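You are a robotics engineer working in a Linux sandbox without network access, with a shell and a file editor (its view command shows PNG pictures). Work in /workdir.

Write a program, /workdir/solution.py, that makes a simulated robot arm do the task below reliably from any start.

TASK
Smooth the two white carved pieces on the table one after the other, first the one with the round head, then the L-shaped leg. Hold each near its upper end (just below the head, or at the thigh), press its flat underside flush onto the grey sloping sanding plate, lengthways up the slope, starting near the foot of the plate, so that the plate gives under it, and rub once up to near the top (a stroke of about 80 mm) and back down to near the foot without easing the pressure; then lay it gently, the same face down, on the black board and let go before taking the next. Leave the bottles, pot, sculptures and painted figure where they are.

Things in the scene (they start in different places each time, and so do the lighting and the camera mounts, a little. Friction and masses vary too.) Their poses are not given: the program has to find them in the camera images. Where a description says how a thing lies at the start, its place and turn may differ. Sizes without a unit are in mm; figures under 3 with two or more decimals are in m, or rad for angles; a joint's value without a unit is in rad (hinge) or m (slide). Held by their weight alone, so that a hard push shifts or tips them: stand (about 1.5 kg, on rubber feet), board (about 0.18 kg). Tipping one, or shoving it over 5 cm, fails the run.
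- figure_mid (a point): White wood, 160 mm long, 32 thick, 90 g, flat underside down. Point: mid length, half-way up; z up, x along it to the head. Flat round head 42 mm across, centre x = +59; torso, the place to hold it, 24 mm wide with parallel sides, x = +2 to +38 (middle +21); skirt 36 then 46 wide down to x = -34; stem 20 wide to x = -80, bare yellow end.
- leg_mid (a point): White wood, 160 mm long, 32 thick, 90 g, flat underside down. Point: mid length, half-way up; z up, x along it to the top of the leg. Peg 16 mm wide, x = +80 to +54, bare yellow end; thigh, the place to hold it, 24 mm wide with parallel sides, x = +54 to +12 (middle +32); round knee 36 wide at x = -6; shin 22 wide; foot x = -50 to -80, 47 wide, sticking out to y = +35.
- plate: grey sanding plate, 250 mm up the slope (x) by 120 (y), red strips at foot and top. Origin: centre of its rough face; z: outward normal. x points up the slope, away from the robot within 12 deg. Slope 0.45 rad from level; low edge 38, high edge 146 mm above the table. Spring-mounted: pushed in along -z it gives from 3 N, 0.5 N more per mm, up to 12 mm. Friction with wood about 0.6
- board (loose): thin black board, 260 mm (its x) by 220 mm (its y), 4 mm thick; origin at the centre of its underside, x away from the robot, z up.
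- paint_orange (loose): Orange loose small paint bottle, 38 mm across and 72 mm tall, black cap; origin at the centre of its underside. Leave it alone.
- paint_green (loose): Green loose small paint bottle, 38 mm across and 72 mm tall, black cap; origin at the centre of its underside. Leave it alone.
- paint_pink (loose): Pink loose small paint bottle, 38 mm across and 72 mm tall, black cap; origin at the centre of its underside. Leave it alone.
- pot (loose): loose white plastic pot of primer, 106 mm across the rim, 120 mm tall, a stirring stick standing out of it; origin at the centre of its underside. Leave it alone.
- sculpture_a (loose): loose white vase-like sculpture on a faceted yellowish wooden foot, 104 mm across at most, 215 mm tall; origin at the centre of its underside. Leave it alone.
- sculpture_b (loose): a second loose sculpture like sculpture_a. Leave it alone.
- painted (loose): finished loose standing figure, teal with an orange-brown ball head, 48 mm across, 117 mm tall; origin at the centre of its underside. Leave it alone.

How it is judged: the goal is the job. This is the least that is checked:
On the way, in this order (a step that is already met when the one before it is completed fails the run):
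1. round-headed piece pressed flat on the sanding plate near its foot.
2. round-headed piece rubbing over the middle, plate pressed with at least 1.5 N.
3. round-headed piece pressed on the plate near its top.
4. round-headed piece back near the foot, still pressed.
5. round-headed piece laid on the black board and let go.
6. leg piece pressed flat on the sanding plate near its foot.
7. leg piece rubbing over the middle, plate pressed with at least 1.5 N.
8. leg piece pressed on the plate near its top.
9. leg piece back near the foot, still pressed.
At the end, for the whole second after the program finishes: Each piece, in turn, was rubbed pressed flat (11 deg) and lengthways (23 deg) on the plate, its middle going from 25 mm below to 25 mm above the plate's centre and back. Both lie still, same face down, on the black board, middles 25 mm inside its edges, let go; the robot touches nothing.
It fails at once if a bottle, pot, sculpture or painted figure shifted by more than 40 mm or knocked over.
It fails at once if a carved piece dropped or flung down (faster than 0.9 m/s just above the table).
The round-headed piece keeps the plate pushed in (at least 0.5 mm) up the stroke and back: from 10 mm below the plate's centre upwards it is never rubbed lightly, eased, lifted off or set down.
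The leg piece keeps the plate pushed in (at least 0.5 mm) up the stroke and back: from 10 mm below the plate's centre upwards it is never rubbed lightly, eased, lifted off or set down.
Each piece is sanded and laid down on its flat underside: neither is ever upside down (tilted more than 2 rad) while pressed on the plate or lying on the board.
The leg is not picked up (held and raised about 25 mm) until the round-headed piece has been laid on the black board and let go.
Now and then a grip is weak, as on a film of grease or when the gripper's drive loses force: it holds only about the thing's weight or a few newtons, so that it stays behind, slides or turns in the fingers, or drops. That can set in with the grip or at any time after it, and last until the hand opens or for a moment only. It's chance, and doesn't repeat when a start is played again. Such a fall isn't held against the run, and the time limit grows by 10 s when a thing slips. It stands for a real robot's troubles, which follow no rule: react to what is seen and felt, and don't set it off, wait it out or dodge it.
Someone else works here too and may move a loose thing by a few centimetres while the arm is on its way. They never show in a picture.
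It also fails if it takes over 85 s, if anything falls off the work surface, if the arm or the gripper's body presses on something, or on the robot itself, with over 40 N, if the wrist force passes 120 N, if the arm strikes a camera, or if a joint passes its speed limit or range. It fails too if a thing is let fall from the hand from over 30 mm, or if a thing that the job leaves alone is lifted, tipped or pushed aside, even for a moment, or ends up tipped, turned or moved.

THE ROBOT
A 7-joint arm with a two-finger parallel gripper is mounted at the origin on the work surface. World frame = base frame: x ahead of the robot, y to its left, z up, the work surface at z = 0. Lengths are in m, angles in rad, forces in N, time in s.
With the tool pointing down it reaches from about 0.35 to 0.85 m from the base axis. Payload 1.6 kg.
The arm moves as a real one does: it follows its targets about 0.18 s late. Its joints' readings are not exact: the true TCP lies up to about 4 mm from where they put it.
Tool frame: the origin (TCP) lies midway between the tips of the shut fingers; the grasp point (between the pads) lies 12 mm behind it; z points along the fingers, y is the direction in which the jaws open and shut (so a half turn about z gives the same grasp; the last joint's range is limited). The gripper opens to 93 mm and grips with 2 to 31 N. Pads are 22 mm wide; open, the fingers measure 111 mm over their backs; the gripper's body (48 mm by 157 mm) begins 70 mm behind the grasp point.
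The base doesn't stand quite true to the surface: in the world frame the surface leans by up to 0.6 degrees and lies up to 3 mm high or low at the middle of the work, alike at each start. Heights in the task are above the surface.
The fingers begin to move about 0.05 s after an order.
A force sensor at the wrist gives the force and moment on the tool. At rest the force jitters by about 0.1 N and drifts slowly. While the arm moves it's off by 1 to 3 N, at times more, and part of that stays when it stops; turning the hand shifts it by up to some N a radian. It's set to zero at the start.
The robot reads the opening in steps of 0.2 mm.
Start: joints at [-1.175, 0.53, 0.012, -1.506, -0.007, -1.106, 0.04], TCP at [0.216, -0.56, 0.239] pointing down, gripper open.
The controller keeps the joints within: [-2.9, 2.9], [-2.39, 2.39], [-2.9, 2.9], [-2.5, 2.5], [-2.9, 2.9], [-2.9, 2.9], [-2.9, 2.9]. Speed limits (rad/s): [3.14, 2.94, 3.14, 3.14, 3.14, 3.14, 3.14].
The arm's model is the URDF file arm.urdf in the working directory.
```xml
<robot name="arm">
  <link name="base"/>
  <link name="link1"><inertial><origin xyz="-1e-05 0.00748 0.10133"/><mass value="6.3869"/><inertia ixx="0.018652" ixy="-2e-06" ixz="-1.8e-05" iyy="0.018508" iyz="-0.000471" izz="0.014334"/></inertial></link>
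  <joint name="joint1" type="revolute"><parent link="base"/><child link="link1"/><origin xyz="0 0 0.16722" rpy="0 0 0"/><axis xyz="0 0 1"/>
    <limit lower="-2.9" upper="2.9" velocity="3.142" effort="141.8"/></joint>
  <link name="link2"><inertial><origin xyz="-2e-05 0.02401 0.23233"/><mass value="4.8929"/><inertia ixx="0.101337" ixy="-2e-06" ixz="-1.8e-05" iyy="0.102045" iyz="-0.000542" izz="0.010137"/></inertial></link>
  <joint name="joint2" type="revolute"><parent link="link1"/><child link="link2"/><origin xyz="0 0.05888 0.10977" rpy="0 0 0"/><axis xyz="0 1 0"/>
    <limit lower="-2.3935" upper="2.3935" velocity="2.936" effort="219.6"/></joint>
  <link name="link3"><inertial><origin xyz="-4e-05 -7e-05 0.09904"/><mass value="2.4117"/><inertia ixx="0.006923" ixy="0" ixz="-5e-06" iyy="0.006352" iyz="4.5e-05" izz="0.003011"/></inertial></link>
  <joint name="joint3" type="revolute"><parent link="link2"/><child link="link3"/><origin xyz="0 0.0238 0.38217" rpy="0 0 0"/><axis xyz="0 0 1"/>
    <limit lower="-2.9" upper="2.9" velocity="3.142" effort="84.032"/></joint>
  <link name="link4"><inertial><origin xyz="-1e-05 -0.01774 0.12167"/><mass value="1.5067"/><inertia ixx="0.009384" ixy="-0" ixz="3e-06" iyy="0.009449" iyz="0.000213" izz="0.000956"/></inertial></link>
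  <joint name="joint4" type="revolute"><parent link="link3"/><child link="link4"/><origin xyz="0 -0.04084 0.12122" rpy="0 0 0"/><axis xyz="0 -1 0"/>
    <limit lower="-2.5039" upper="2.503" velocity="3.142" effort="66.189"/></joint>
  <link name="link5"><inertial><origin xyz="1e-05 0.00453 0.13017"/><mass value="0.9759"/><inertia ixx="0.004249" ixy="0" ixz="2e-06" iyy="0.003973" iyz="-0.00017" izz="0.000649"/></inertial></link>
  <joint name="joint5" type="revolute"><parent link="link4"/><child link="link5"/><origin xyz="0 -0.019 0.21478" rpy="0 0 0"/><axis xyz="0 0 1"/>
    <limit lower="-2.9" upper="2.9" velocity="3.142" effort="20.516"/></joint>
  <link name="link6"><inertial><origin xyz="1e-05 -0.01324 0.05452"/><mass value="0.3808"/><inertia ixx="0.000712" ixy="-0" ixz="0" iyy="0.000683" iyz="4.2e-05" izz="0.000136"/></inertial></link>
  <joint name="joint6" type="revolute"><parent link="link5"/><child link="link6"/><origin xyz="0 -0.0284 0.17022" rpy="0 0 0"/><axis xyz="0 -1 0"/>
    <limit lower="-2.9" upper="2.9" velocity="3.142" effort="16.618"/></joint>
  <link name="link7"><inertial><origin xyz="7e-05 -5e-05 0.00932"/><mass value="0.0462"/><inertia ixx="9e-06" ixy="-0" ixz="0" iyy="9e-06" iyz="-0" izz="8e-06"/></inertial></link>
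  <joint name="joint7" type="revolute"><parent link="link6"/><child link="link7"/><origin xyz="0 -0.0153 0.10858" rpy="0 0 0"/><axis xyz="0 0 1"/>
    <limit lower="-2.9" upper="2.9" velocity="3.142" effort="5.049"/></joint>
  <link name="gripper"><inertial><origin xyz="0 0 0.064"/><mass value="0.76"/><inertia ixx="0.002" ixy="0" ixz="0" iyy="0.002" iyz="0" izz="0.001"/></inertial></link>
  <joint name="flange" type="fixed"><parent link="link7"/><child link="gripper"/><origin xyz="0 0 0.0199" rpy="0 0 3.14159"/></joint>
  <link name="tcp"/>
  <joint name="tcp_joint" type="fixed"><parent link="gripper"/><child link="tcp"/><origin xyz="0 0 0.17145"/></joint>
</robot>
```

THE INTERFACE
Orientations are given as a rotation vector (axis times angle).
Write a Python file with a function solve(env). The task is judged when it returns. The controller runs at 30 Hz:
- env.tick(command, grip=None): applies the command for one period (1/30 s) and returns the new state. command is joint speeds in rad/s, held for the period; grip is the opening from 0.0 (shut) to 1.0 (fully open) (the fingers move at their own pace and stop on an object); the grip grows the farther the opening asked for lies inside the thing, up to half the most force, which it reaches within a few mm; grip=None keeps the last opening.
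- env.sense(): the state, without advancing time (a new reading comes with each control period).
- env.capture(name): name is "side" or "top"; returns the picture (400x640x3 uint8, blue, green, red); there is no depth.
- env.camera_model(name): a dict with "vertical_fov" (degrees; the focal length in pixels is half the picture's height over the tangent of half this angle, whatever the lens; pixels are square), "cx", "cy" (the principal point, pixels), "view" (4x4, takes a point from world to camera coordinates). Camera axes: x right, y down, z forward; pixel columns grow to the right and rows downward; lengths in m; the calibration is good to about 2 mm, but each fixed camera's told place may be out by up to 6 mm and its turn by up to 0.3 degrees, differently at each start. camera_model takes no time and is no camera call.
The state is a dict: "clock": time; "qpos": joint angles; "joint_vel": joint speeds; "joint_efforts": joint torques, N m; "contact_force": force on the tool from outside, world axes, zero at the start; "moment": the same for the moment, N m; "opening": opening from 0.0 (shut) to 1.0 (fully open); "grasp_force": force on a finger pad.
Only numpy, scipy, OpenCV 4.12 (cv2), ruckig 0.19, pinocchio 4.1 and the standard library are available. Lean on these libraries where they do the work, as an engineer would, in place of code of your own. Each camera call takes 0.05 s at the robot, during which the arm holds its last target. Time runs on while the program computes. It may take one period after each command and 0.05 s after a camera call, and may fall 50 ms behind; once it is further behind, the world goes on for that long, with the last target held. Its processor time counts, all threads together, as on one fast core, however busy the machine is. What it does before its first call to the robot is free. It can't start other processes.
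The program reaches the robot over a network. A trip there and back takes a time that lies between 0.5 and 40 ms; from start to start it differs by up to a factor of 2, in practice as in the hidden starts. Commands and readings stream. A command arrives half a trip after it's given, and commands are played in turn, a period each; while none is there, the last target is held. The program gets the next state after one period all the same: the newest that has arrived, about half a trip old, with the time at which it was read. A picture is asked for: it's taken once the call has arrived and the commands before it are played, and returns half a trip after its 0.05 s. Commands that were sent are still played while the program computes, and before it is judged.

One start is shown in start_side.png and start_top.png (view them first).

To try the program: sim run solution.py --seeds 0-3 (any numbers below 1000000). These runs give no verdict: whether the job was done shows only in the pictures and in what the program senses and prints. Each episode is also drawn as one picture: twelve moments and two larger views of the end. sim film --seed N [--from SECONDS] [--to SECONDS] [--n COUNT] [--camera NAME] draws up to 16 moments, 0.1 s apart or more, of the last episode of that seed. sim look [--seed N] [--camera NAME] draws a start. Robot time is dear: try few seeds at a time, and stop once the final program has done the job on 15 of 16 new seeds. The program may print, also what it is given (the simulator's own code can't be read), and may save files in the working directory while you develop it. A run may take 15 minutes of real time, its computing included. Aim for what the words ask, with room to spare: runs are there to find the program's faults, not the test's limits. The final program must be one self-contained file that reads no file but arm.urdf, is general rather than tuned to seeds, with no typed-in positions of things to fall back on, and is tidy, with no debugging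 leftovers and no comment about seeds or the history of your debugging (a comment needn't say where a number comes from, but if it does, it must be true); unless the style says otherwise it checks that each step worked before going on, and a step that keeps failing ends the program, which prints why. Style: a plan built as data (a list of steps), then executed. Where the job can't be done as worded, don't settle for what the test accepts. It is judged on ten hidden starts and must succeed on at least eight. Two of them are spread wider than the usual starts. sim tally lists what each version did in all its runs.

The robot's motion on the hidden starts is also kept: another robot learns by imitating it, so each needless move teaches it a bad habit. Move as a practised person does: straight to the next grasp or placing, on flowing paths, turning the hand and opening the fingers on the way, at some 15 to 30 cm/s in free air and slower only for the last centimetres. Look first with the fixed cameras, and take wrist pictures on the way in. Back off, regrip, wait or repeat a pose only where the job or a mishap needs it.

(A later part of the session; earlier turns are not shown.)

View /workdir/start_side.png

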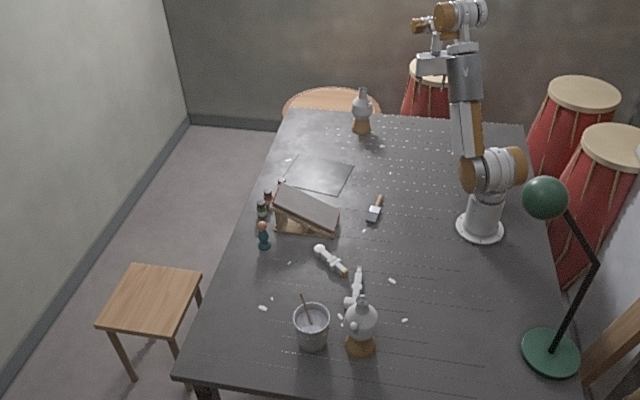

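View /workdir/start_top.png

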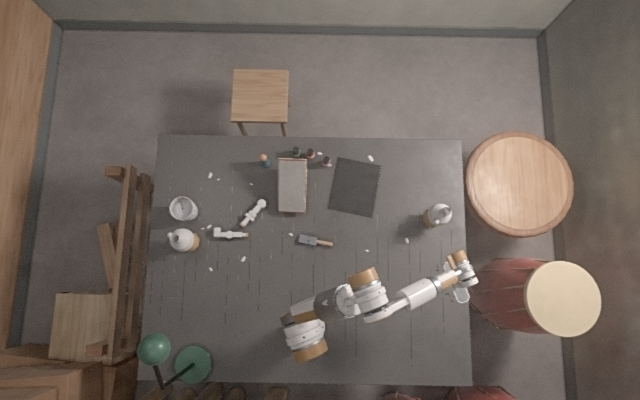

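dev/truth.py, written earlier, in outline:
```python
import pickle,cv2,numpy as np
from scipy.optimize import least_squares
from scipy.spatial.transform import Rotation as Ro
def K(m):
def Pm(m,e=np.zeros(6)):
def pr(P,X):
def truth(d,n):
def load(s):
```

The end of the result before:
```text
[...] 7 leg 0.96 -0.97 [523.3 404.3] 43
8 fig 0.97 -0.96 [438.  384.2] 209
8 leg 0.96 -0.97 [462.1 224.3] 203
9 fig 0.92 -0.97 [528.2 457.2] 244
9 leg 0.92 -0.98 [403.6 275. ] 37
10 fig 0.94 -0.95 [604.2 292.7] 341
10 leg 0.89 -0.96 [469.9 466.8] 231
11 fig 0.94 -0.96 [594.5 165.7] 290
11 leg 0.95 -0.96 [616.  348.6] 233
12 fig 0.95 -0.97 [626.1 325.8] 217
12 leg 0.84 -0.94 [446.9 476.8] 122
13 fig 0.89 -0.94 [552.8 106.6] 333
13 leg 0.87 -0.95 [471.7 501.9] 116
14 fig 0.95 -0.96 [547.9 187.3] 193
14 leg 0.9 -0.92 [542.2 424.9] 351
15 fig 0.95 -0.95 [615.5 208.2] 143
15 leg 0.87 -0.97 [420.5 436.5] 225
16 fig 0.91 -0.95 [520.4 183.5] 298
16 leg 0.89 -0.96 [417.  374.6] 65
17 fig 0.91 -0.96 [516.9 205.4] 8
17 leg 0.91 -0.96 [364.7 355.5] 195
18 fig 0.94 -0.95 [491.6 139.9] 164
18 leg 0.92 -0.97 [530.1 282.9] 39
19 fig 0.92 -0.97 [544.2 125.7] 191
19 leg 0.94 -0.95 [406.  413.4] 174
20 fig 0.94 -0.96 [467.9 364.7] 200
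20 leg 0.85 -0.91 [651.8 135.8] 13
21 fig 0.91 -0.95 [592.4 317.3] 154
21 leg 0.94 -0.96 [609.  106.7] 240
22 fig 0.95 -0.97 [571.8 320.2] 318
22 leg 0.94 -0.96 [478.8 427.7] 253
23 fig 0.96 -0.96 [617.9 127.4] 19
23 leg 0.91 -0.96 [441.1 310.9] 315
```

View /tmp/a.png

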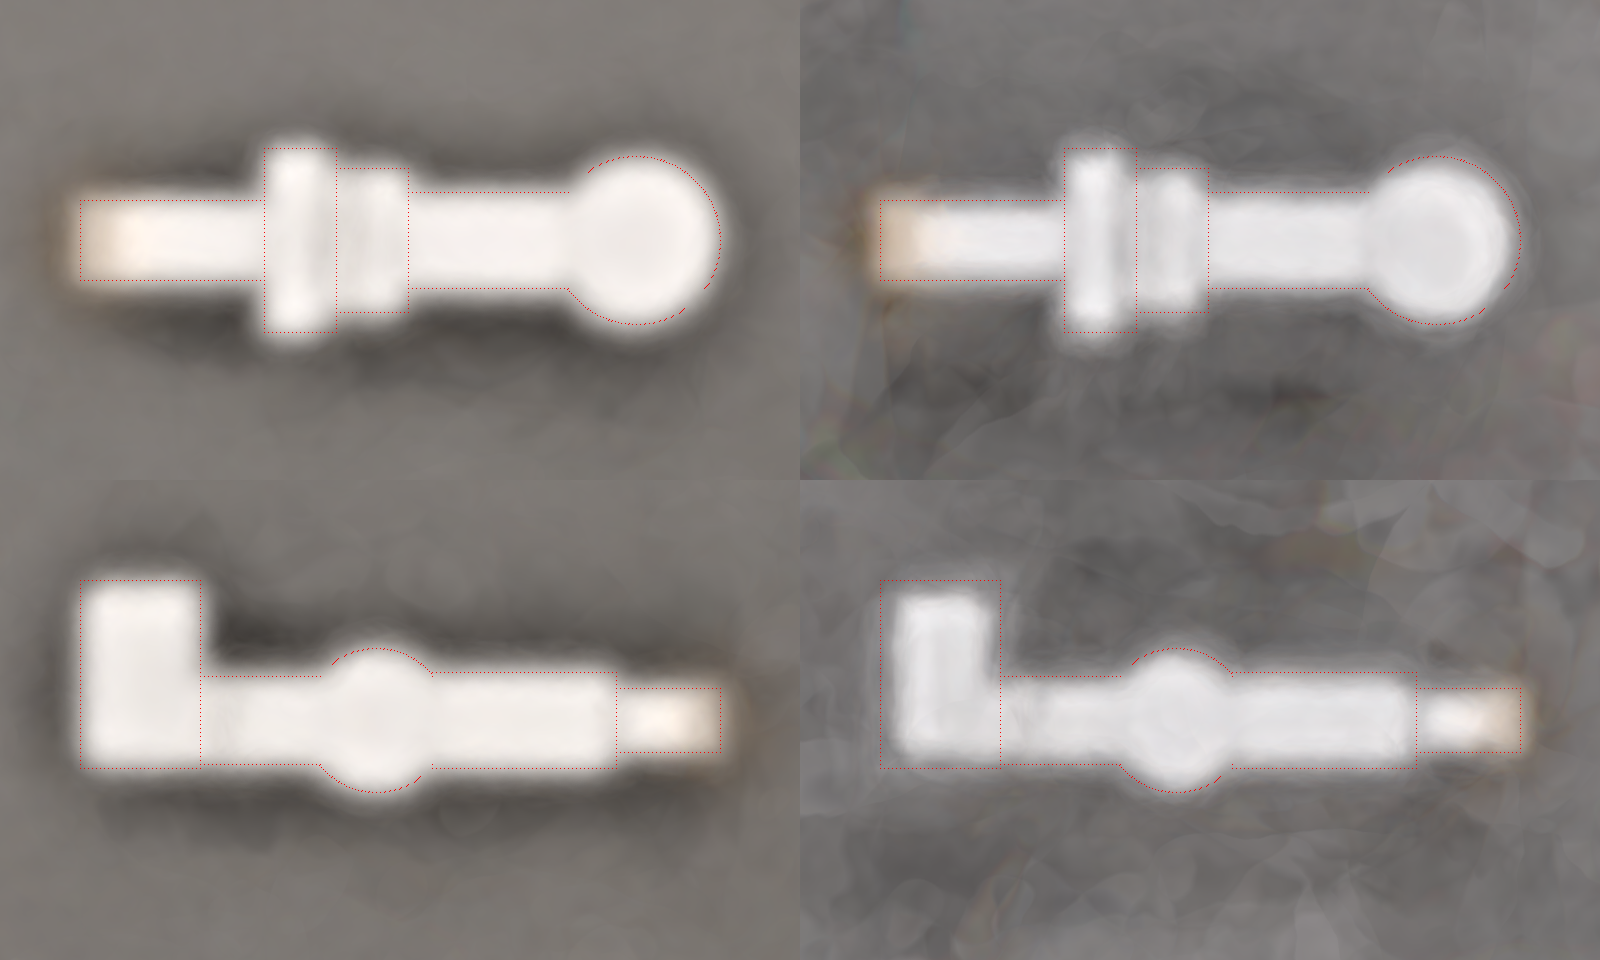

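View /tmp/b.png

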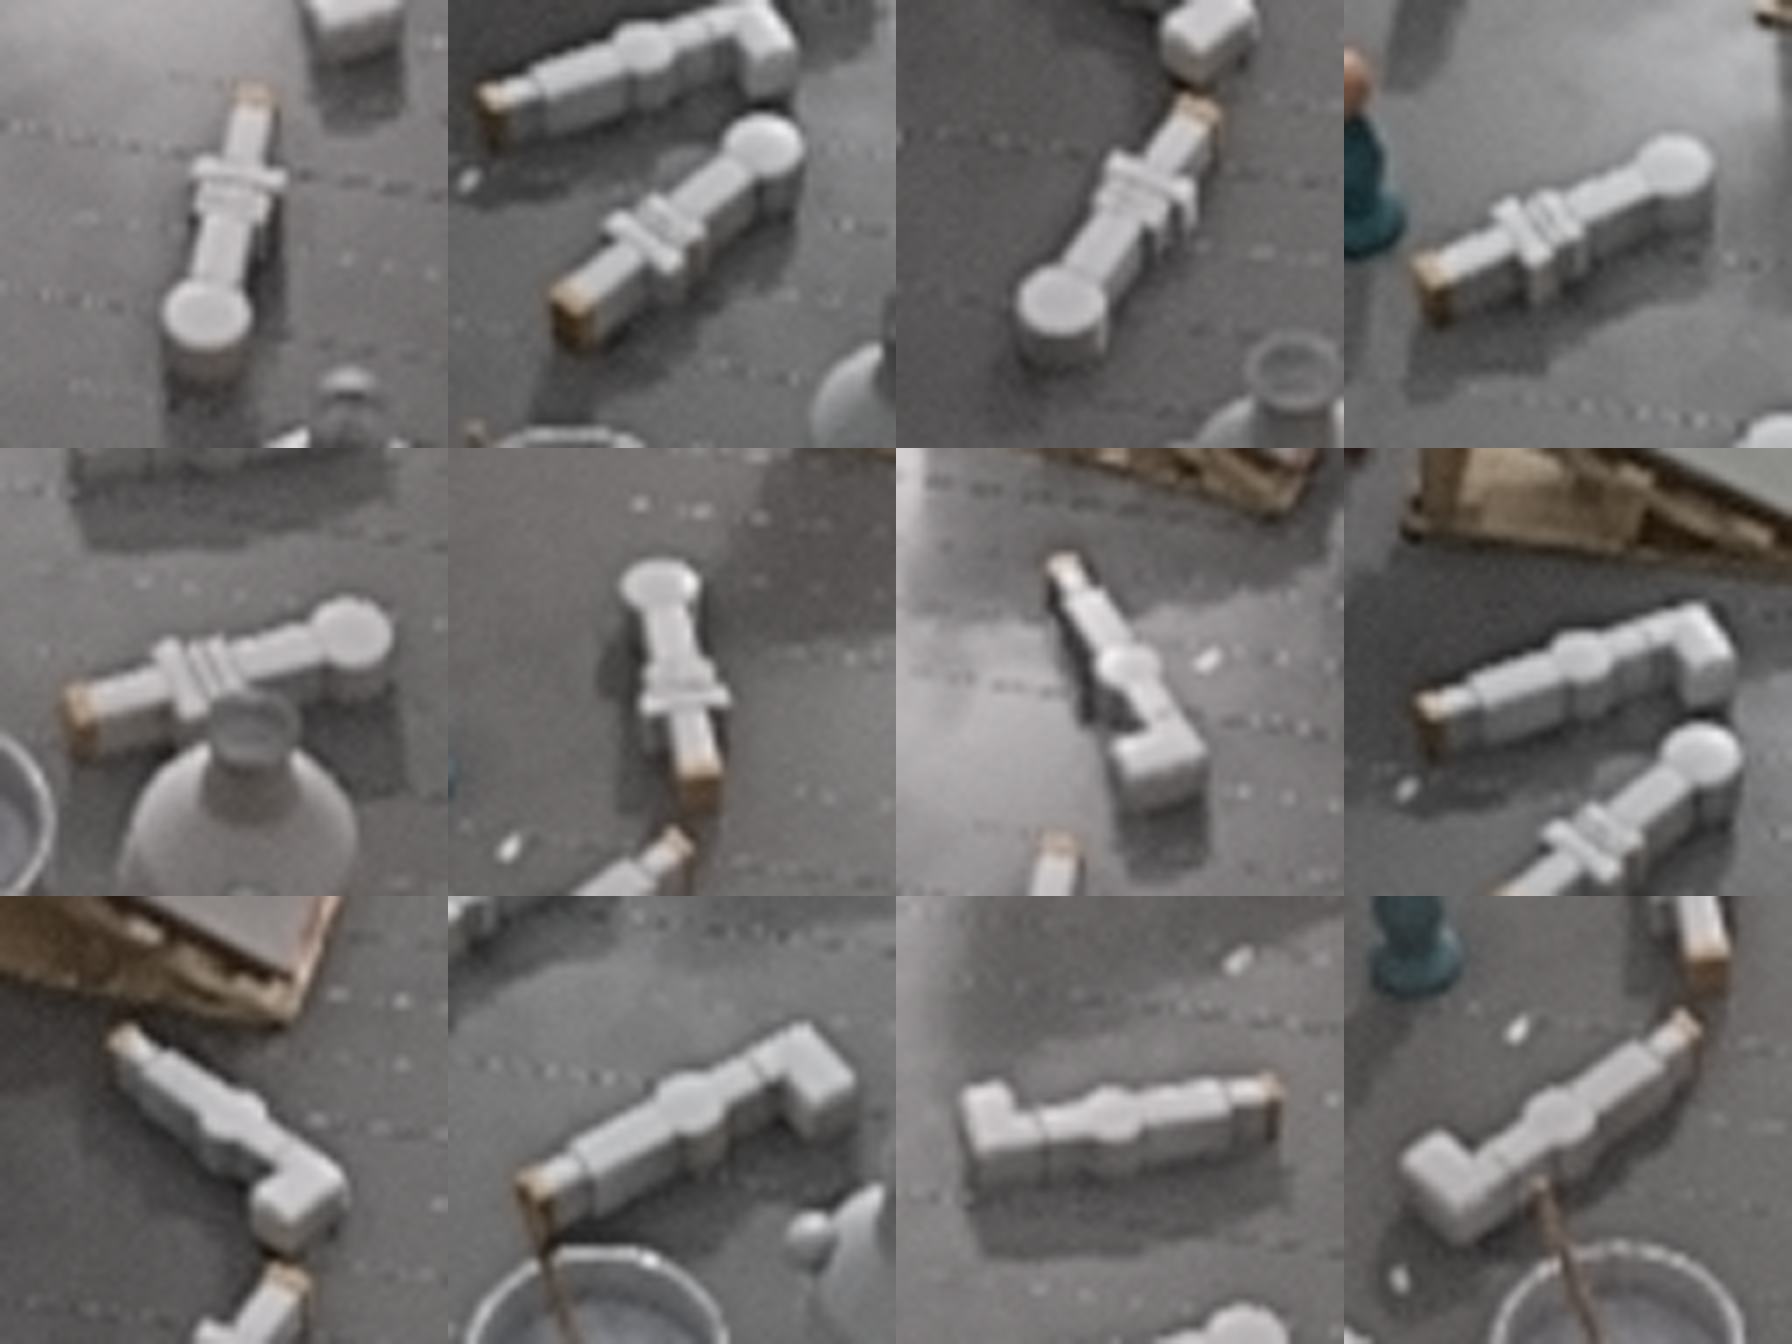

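```bash
cd /workdir; cat > /tmp/f.py <<'E'
import sys,time; sys.path.insert(0,'/workdir/dev')
from truth import *
from scipy.optimize import minimize
from scipy.ndimage import map_coordinates
np.set_printoptions(precision=1,suppress=True,linewidth=200)
S=[load(s) for s in range(24)]
def frame(p):
    R=Ro.from_euler('ZY',[p[2],-.45]).as_matrix(); return np.array([p[0],p[1],.092]),R
res={}
for si,d in enumerate(S):
    im=np.mean(d['top'],0).astype(np.float32); w=im[...,2]-im[...,1]; g=im.mean(2)
    R=view(w,d['top_P'],(.6,0,.092),(1,0,0),(0,1,0),(150,150),.004); G=view(g,d['top_P'],(.6,0,.092),(1,0,0),(0,1,0),(150,150),.004)
    yy,xx=np.mgrid[-40:41,-40:41]*4.; best=(-9,)
    for a in np.radians(np.arange(-16,17,2)):
        c,s=np.cos(a),np.sin(a); X,Y=c*xx+s*yy,-s*xx+c*yy; D=np.maximum(abs(X)-125,abs(Y)-61); e=abs(D)<4; i=(D<-8)&(D>-20); o=(D>8)&(D<16)
        sc=cv2.filter2D(np.clip(R,-5,20),-1,(e/e.sum()-.5*i/i.sum()-.5*o/o.sum()).astype(np.float32))+.2*cv2.filter2D(G,-1,(i/i.sum()-o/o.sum()).astype(np.float32)); _,m,_,l=cv2.minMaxLoc(sc)
        best=max(best,(m,.6+(l[0]-75)*.004,(l[1]-75)*.004,a))
    t=np.linspace(-1,1,40); E=np.r_[np.c_[t*0+.128,t*.055],np.c_[t*0-.128,t*.055]]
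    E2=np.r_[np.c_[t*.11,t*0+.06],np.c_[t*.11,t*0-.06]]
    def f(p):
        O,Rm=frame(p/[1e3,1e3,50]); sm=lambda I,E:map_coordinates(I,pr(d['top_P'],O+E@Rm[:,:2].T).T[::-1],order=1).mean()
        return -sm(w,E)-.3*(sm(g,E2*[1,.95])-sm(g,E2*[1,1.05]))
    p0=np.array([best[1]*1e3,best[2]*1e3,best[3]*50]); r=minimize(f,p0,method='Nelder-Mead',options=dict(initial_simplex=p0+np.r_[np.zeros((1,3)),2*np.eye(3)],xatol=.05))
    res[si]=r.x/[1e3,1e3,50]; print(si,round(best[0],1),p0,r.x)
pickle.dump(res,open('data/plates.pkl','wb'))
r=[]
for n in('top','side'):
    A=[]
    for si,d in enumerate(S):
        O,Rm=frame(res[si]); A.append(view(np.mean(d[n],0).astype(np.float32),d[n+'_P'],O,Rm[:,0],-Rm[:,1],(900,600),.0004))
    im=np.clip(np.median(A,0)*1.3,0,255).astype(np.uint8); Y,X=np.mgrid[:600,:900]; D=np.maximum(abs(X-450)*.4-125,abs(Y-300)*.4-60); im[(abs(D)<.3)&((X+Y)%6==0)]=(255,0,0); r.append(im)
r2=[]
for k in (.06,.066):
    A=[]
    for si,d in enumerate(S):
        O,Rm=frame(res[si]); a=res[si][2]; A.append(view(np.mean(d['side'],0).astype(np.float32),d['side_P'],O+Rm[:,1]*k,(np.cos(a),np.sin(a),0),(0,0,-1),(900,600),.0004))
    im=np.clip(np.median(A,0)*1.3,0,255).astype(np.uint8); cv2.line(im,(0,530),(900,530),(255,0,0)); cv2.line(im,(450-281,300+136),(450+281,300-136),(255,0,0)); r2.append(im)
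cv2.imwrite('/tmp/a.png',np.vstack([np.hstack(r),np.hstack(r2)]))
E
python3 /tmp/f.py
```

View /tmp/a.png

```text
0 12.9 [ 492.  -124.   -10.5] [ 489.  -124.6  -10. ]
1 20.2 [ 504.  -100.     8.7] [ 501.3 -103.5    8.7]
2 15.2 [536.  -28.   -8.7] [529.8 -27.9  -8.3]
3 15.9 [600.   36.    1.7] [594.6  33.6   1.3]
4 13.2 [556.  -56.   -8.7] [550.4 -59.3  -8.6]
5 15.5 [648.  -20.   -5.2] [642.1 -23.5  -4.4]
6 11.4 [596.    0.   -1.7] [593.2   1.2  -3.5]
7 13.1 [468.   52.   -5.2] [463.3  51.6  -4.8]
8 11.4 [492.  -84.    5.2] [487.8 -88.2   5.5]
9 15.9 [608.    0.    5.2] [603.5  -4.2   6. ]
10 12.2 [660.  60.  -7.] [651.9  54.8  -7.6]
11 13.5 [444.  -88.  -10.5] [436.8 -91.3  -9.9]
12 20.5 [644.   16.   -5.2] [638.6  16.8  -6.7]
13 15.7 [568.  -36.   -5.2] [562.8 -37.1  -5.5]
14 18.9 [ 572.  -124.     5.2] [ 568.3 -128.     7.1]
15 13.9 [496.  -52.   -8.7] [492.1 -50.6  -8.9]
16 20.1 [ 604.  -100.    -3.5] [ 598.9 -100.6   -2.9]
17 11.4 [ 516.  -148.    -3.5] [ 510.6 -151.    -2.9]
18 15.2 [472.  -56.   -8.7] [466.2 -60.5  -9.1]
19 11.4 [ 564.  -100.    -8.7] [ 559.6 -104.5   -8.4]
20 13.1 [516.  -48.    1.7] [509.  -49.9   0.9]
21 12.7 [ 460.  -120.   -10.5] [ 452.1 -122.9   -8.4]
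22 12.5 [672.  -16.    1.7] [666.6 -20.8   3. ]
23 15.7 [636. -48.  -7.] [634.1 -48.3  -7.6]
```

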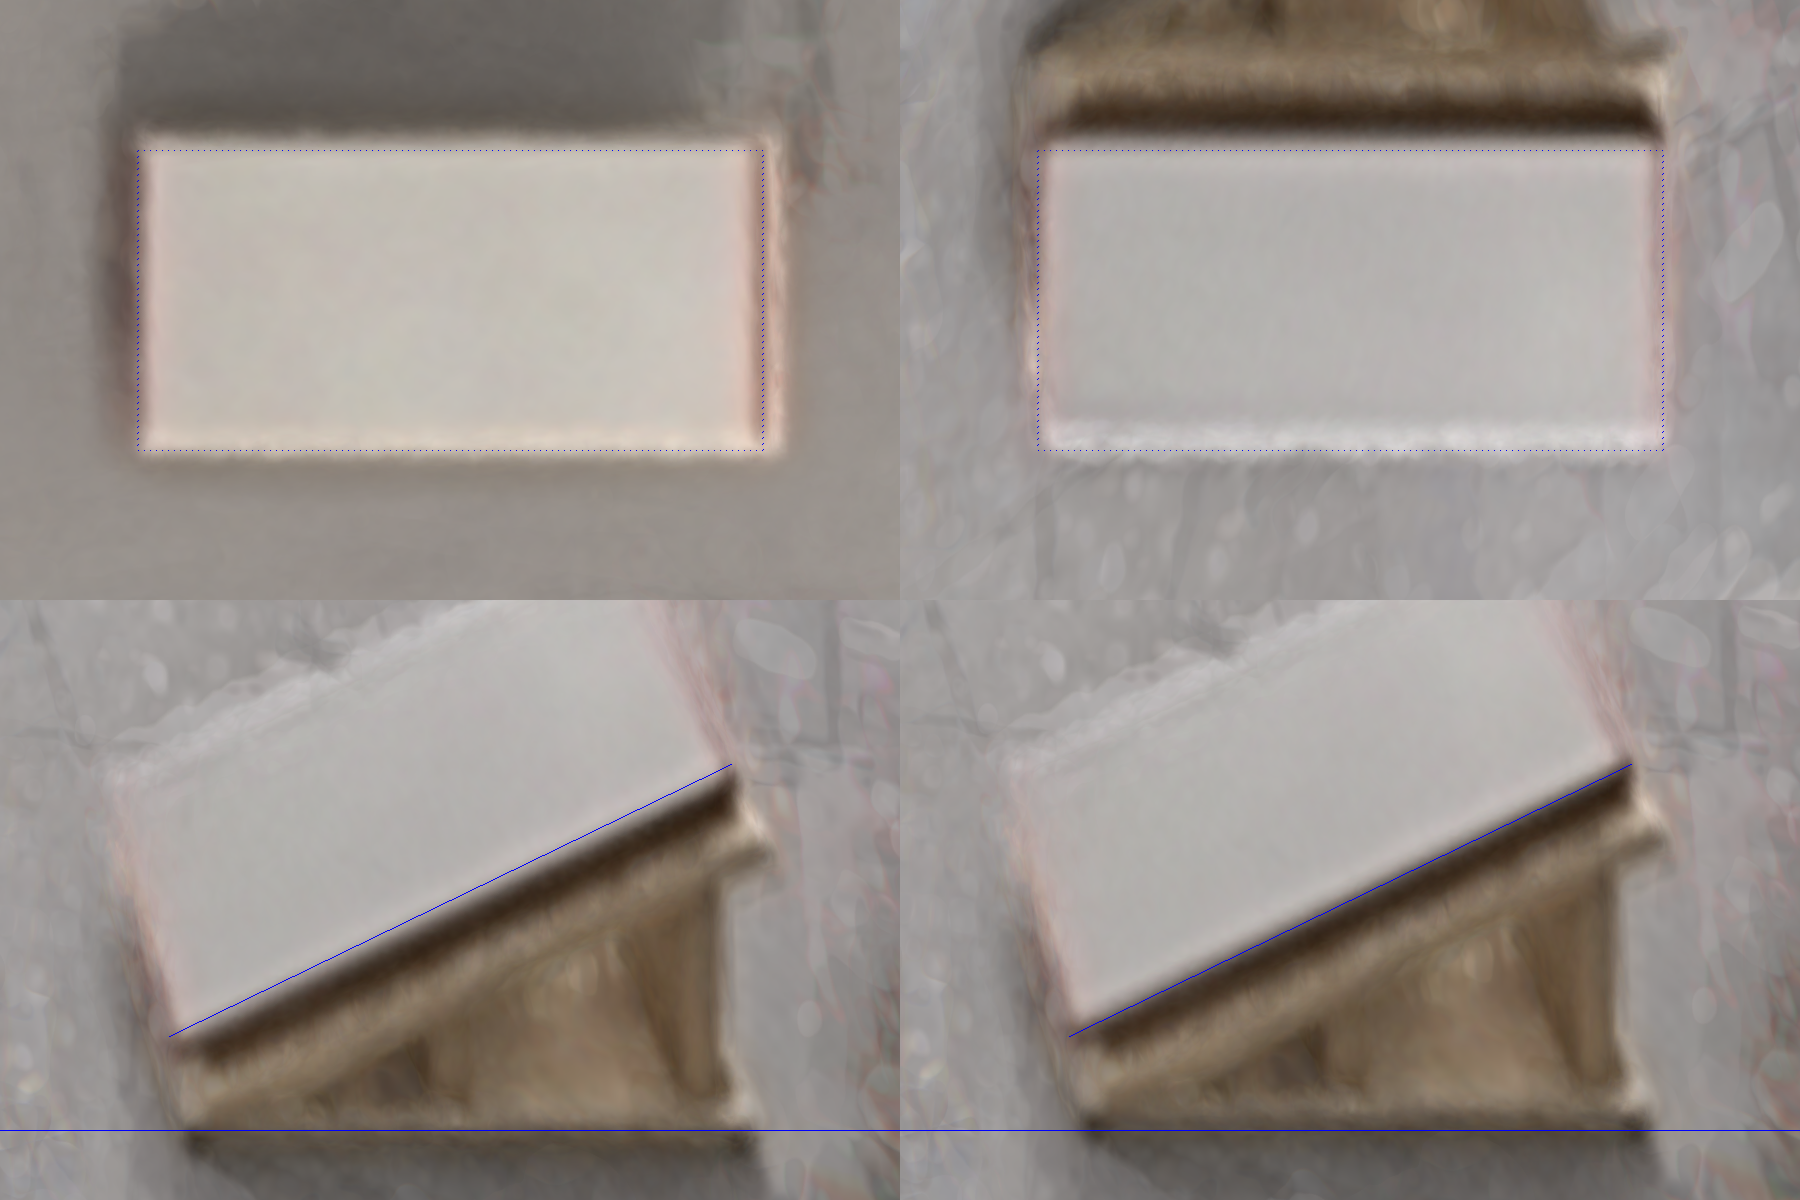

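```bash
cd /workdir; cat > /tmp/g.py <<'E'
import sys,time; sys.path.insert(0,'/workdir/dev')
from truth import *
np.set_printoptions(precision=1,suppress=True,linewidth=200)
S=[load(s) for s in range(24)]
T=[[],[],[]];V=[[],[],[]]
for si,d in enumerate(S):
    im=np.mean(d['top'],0).astype(np.float32); g=im.min(2)
    G=view(g,d['top_P'],(.55,0,.12),(1,0,0),(0,1,0),(300,700),.002)
    yy,xx=np.mgrid[-32:33,-32:33]*2.; r=np.hypot(xx,yy); i=(r>42)&(r<50); o=(r>54)&(r<62)
    sc=cv2.filter2D(G,-1,(i/i.sum()-o/o.sum()).astype(np.float32)); out=[]
    for k in range(5):
        _,m,_,l=cv2.minMaxLoc(sc); out.append((.55+(l[0]-150)*.002,(l[1]-350)*.002,m)); cv2.circle(sc,l,40,-99,-1)
    print(si,np.array(out).ravel()*np.tile([1e3,1e3,1],5))
    o3=[o for o in out if o[1]>.4][:2]; o3.sort(); o3+=[[o for o in out if o[1]<-.4 and o[0]>.36][0]]
    for k,(x,y,m) in enumerate(o3):
        T[k].append(view(im,d['top_P'],(x,y,.12),(1,0,0),(0,-1,0),(500,500),.0005))
        c=np.linalg.inv(d['side_m']['view'])[:3,3]-[x,y,0]; c[2]=0; c/=np.linalg.norm(c)
        V[k].append(view(np.mean(d['side'],0).astype(np.float32),d['side_P'],(x,y,.1),(-c[1],c[0],0),(0,0,-1),(500,700),.0005))
a=np.hstack([np.median(t,0) for t in T]); b=np.hstack([np.median(t,0) for t in V]); a=(a*1.2).clip(0,255).astype(np.uint8); b=(b*1.4).clip(0,255).astype(np.uint8)
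for k in range(3):
    cv2.circle(a,(250+500*k,250),106,(0,0,255))
for z in range(0,260,50): cv2.line(b,(0,550-2*z),(1500,550-2*z),(0,0,255))
cv2.imwrite('/tmp/a.png',np.vstack([a,b]))
E
python3 /tmp/g.py
```

View /tmp/a.png

```text
0 [ 386.   572.    54.7  574.   582.    43.3  282.  -660.    30.5  422.   -96.    26.   490.   296.    24.1]
Traceback (most recent call last):
  File "/tmp/g.py", line 14, in <module>
    o3=[o for o in out if o[1]>.4][:2]; o3.sort(); o3+=[[o for o in out if o[1]<-.4 and o[0]>.36][0]]
                                                        ~~~~~~~~~~~~~~~~~~~~~~~~~~~~~~~~~~~~~~~~~^^^
IndexError: list index out of range
```

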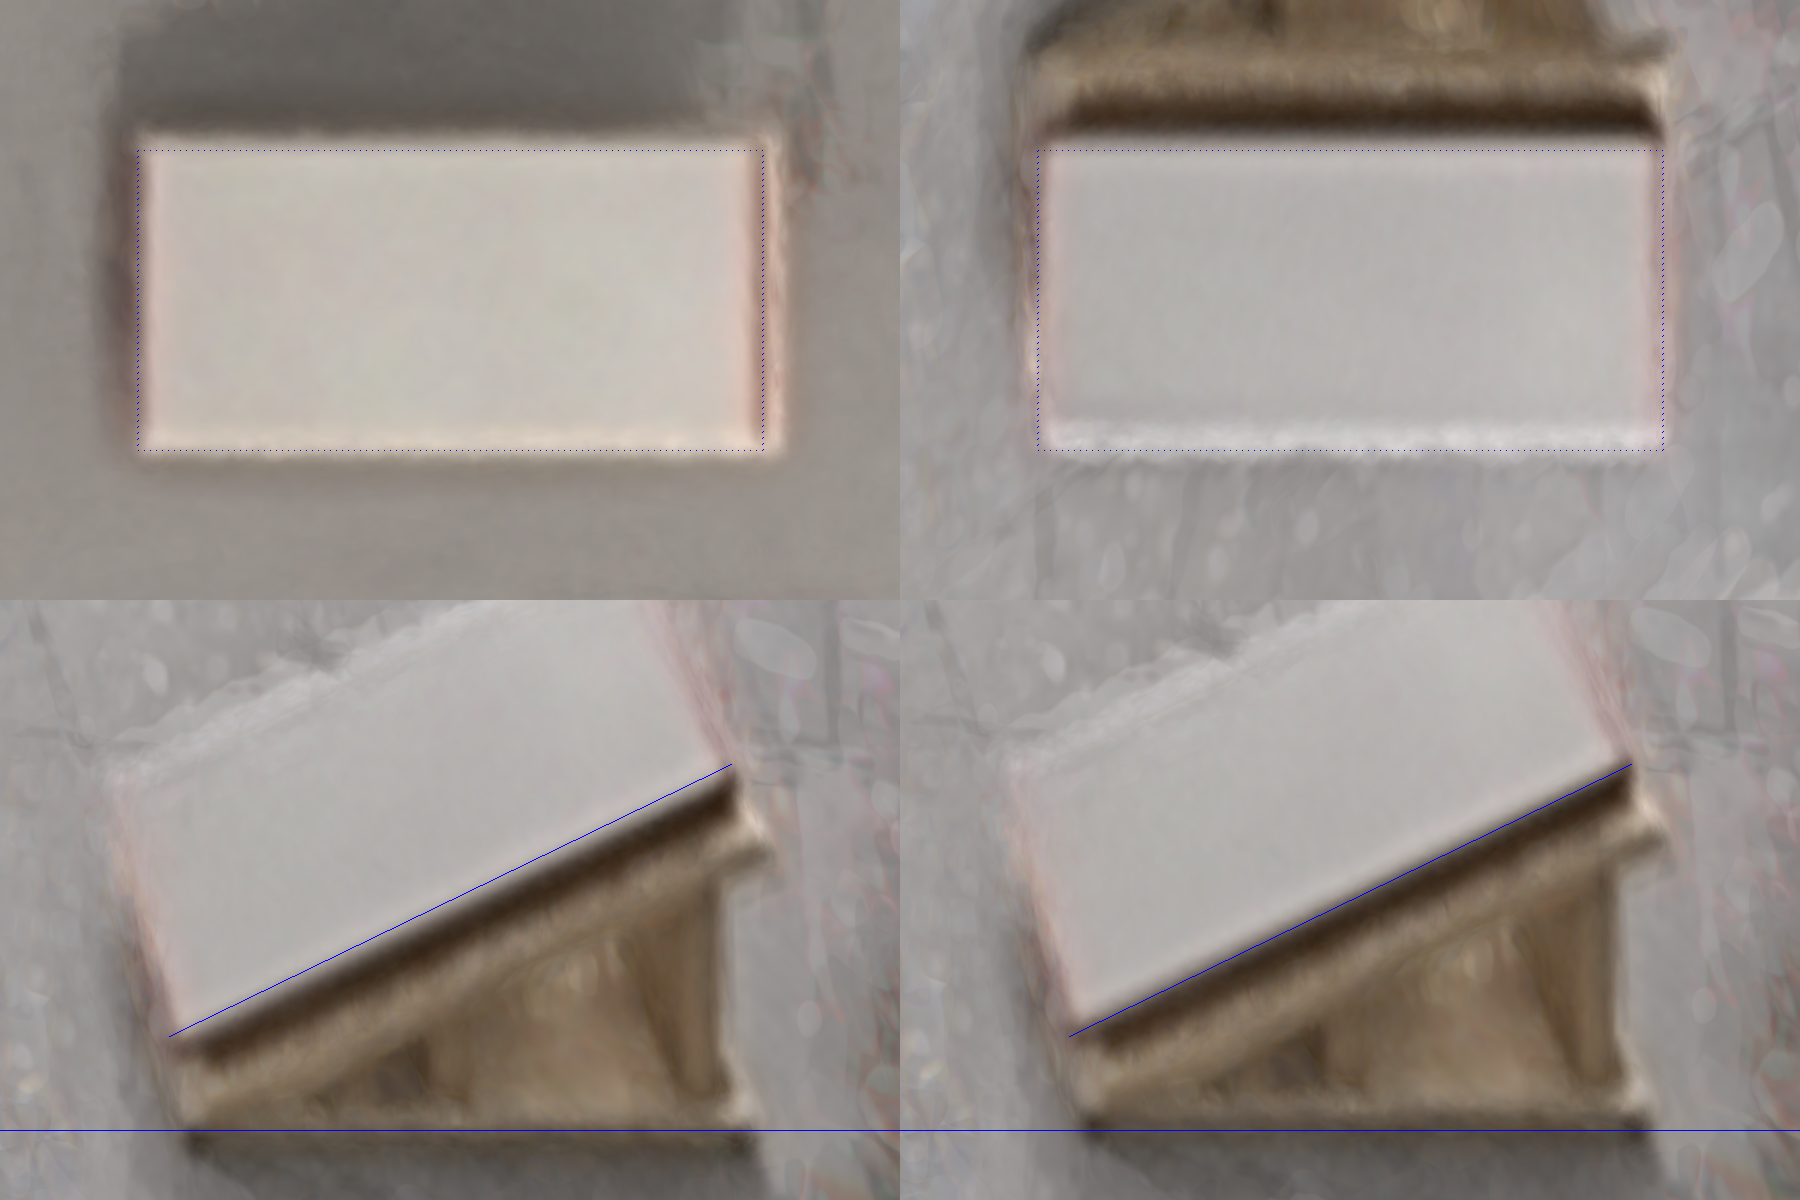

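```bash
cd /workdir; python3 - <<'E'
s=open('/tmp/g.py').read()
s=s.replace("""    yy,xx=np.mgrid[-32:33,-32:33]*2.; r=np.hypot(xx,yy); i=(r>42)&(r<50); o=(r>54)&(r<62)
    sc=cv2.filter2D(G,-1,(i/i.sum()-o/o.sum()).astype(np.float32)); out=[]""","""    G=cv2.GaussianBlur(G,(0,0),1.); gx,gy=cv2.Sobel(G,-1,1,0)/8,cv2.Sobel(G,-1,0,1)/8; mg=np.hypot(gx,gy)+2
    yy,xx=np.mgrid[-32:33,-32:33]*2.; r=np.hypot(xx,yy)+1e-6; e=np.exp(-((r-51)/2.5)**2); e/=e.sum()
    sc=-100*(cv2.filter2D(gx/mg,-1,(e*xx/r).astype(np.float32))+cv2.filter2D(gy/mg,-1,(e*yy/r).astype(np.float32))); out=[]""")
open('/tmp/g.py','w').write(s)
E
python3 /tmp/g.py
```

View /tmp/a.png

```text
0 [ 388.   574.    68.4  576.   582.    59.2  370.  -586.    34.4  420.   -96.    31.4  466.  -610.    31.2]
1 [ 550.  -562.    74.9  290.   448.    62.3  564.   564.    61.4  564.   -72.    39.4  428.   -98.    35.1]
2 [ 392.   502.    81.   528.   562.    57.9  546.  -610.    41.6  462.     0.    32.2  612.   -24.    31.2]
3 [ 402.   502.    79.4  526.   544.    58.6  510.  -592.    47.9  564.   292.    34.7  520.    46.    34.4]
4 [ 412.   554.    72.7  532.   524.    57.5  532.  -624.    42.1  618.   -50.    34.7  480.   -30.    34.1]
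5 [ 418.   558.    75.8  542.  -616.    60.6  544.   612.    53.7  738.   -48.    44.1  562.     0.    37.2]
6 [ 362.   600.    69.7  536.  -620.    54.8  550.   562.    53.7  404.   -42.    35.   482.  -448.    30.3]
7 [ 396.   560.    73.6  510.   582.    51.7  470.   466.    38.   544.  -570.    35.4  394.    70.    33.1]
8 [ 414.   560.    75.5  532.   540.    55.6  550.  -580.    38.8  548.   -62.    33.7  434.   166.    33. ]
9 [ 404.   510.    70.8  554.   600.    56.1  500.  -626.    52.1  668.    26.    34.   428.  -506.    33.3]
10 [ 376.   532.    71.9  562.   584.    58.7  568.   256.    33.1  578.    82.    32.4  546.  -616.    30.2]
11 [ 358.   526.    79.4  536.   524.    59.   504.  -636.    50.   374.   -60.    34.6  654.   342.    33.4]
12 [ 292.   402.    65.7  472.  -634.    62.8  538.   548.    58.7  484.  -498.    36.   710.    24.    32.6]
13 [ 360.   534.    71.7  520.  -594.    68.   520.   556.    59.4  632.   -24.    33.4  492.   -16.    31.9]
14 [ 374.   532.    80.3  552.   562.    58.8  486.  -652.    55.5  640.   -98.    39.3  434.  -524.    29.8]
15 [ 374.   524.    73.6  510.  -588.    72.4  538.   594.    60.8  420.   -52.    35.   568.   -48.    32.6]
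16 [ 428.   552.    78.3  540.  -610.    70.8  546.   546.    59.3  520.  -110.    40.1  670.   -86.    35.7]
17 [ 370.   556.    72.2  562.   564.    52.6  530.  -600.    38.   328.  -114.    33.5  574.  -134.    31.5]
18 [ 434.   502.    78.9  572.   518.    60.5  446.  -636.    53.8  682.    36.    40.2  398.  -510.    32.6]
19 [ 416.   544.    77.   564.   564.    55.2  546.  -618.    50.   500.    82.    35.5  384.   -32.    33.9]
20 [ 368.   538.    72.9  524.   544.    57.3  486.  -566.    35.9  440.   -30.    32.1  572.   -30.    31.7]
21 [ 428.   566.    80.1  564.   560.    56.9  386.   -94.    35.3  534.  -516.    33.8  420.  -652.    33.3]
22 [ 388.   508.    70.4  514.   550.    55.5  504.  -564.    55.4  586.    -8.    33.8  504.   422.    32.1]
23 [ 390.   514.    73.2  538.   528.    57.6  454.  -556.    47.7  696.   -40.    31.5  590.    86.    30.5]
```

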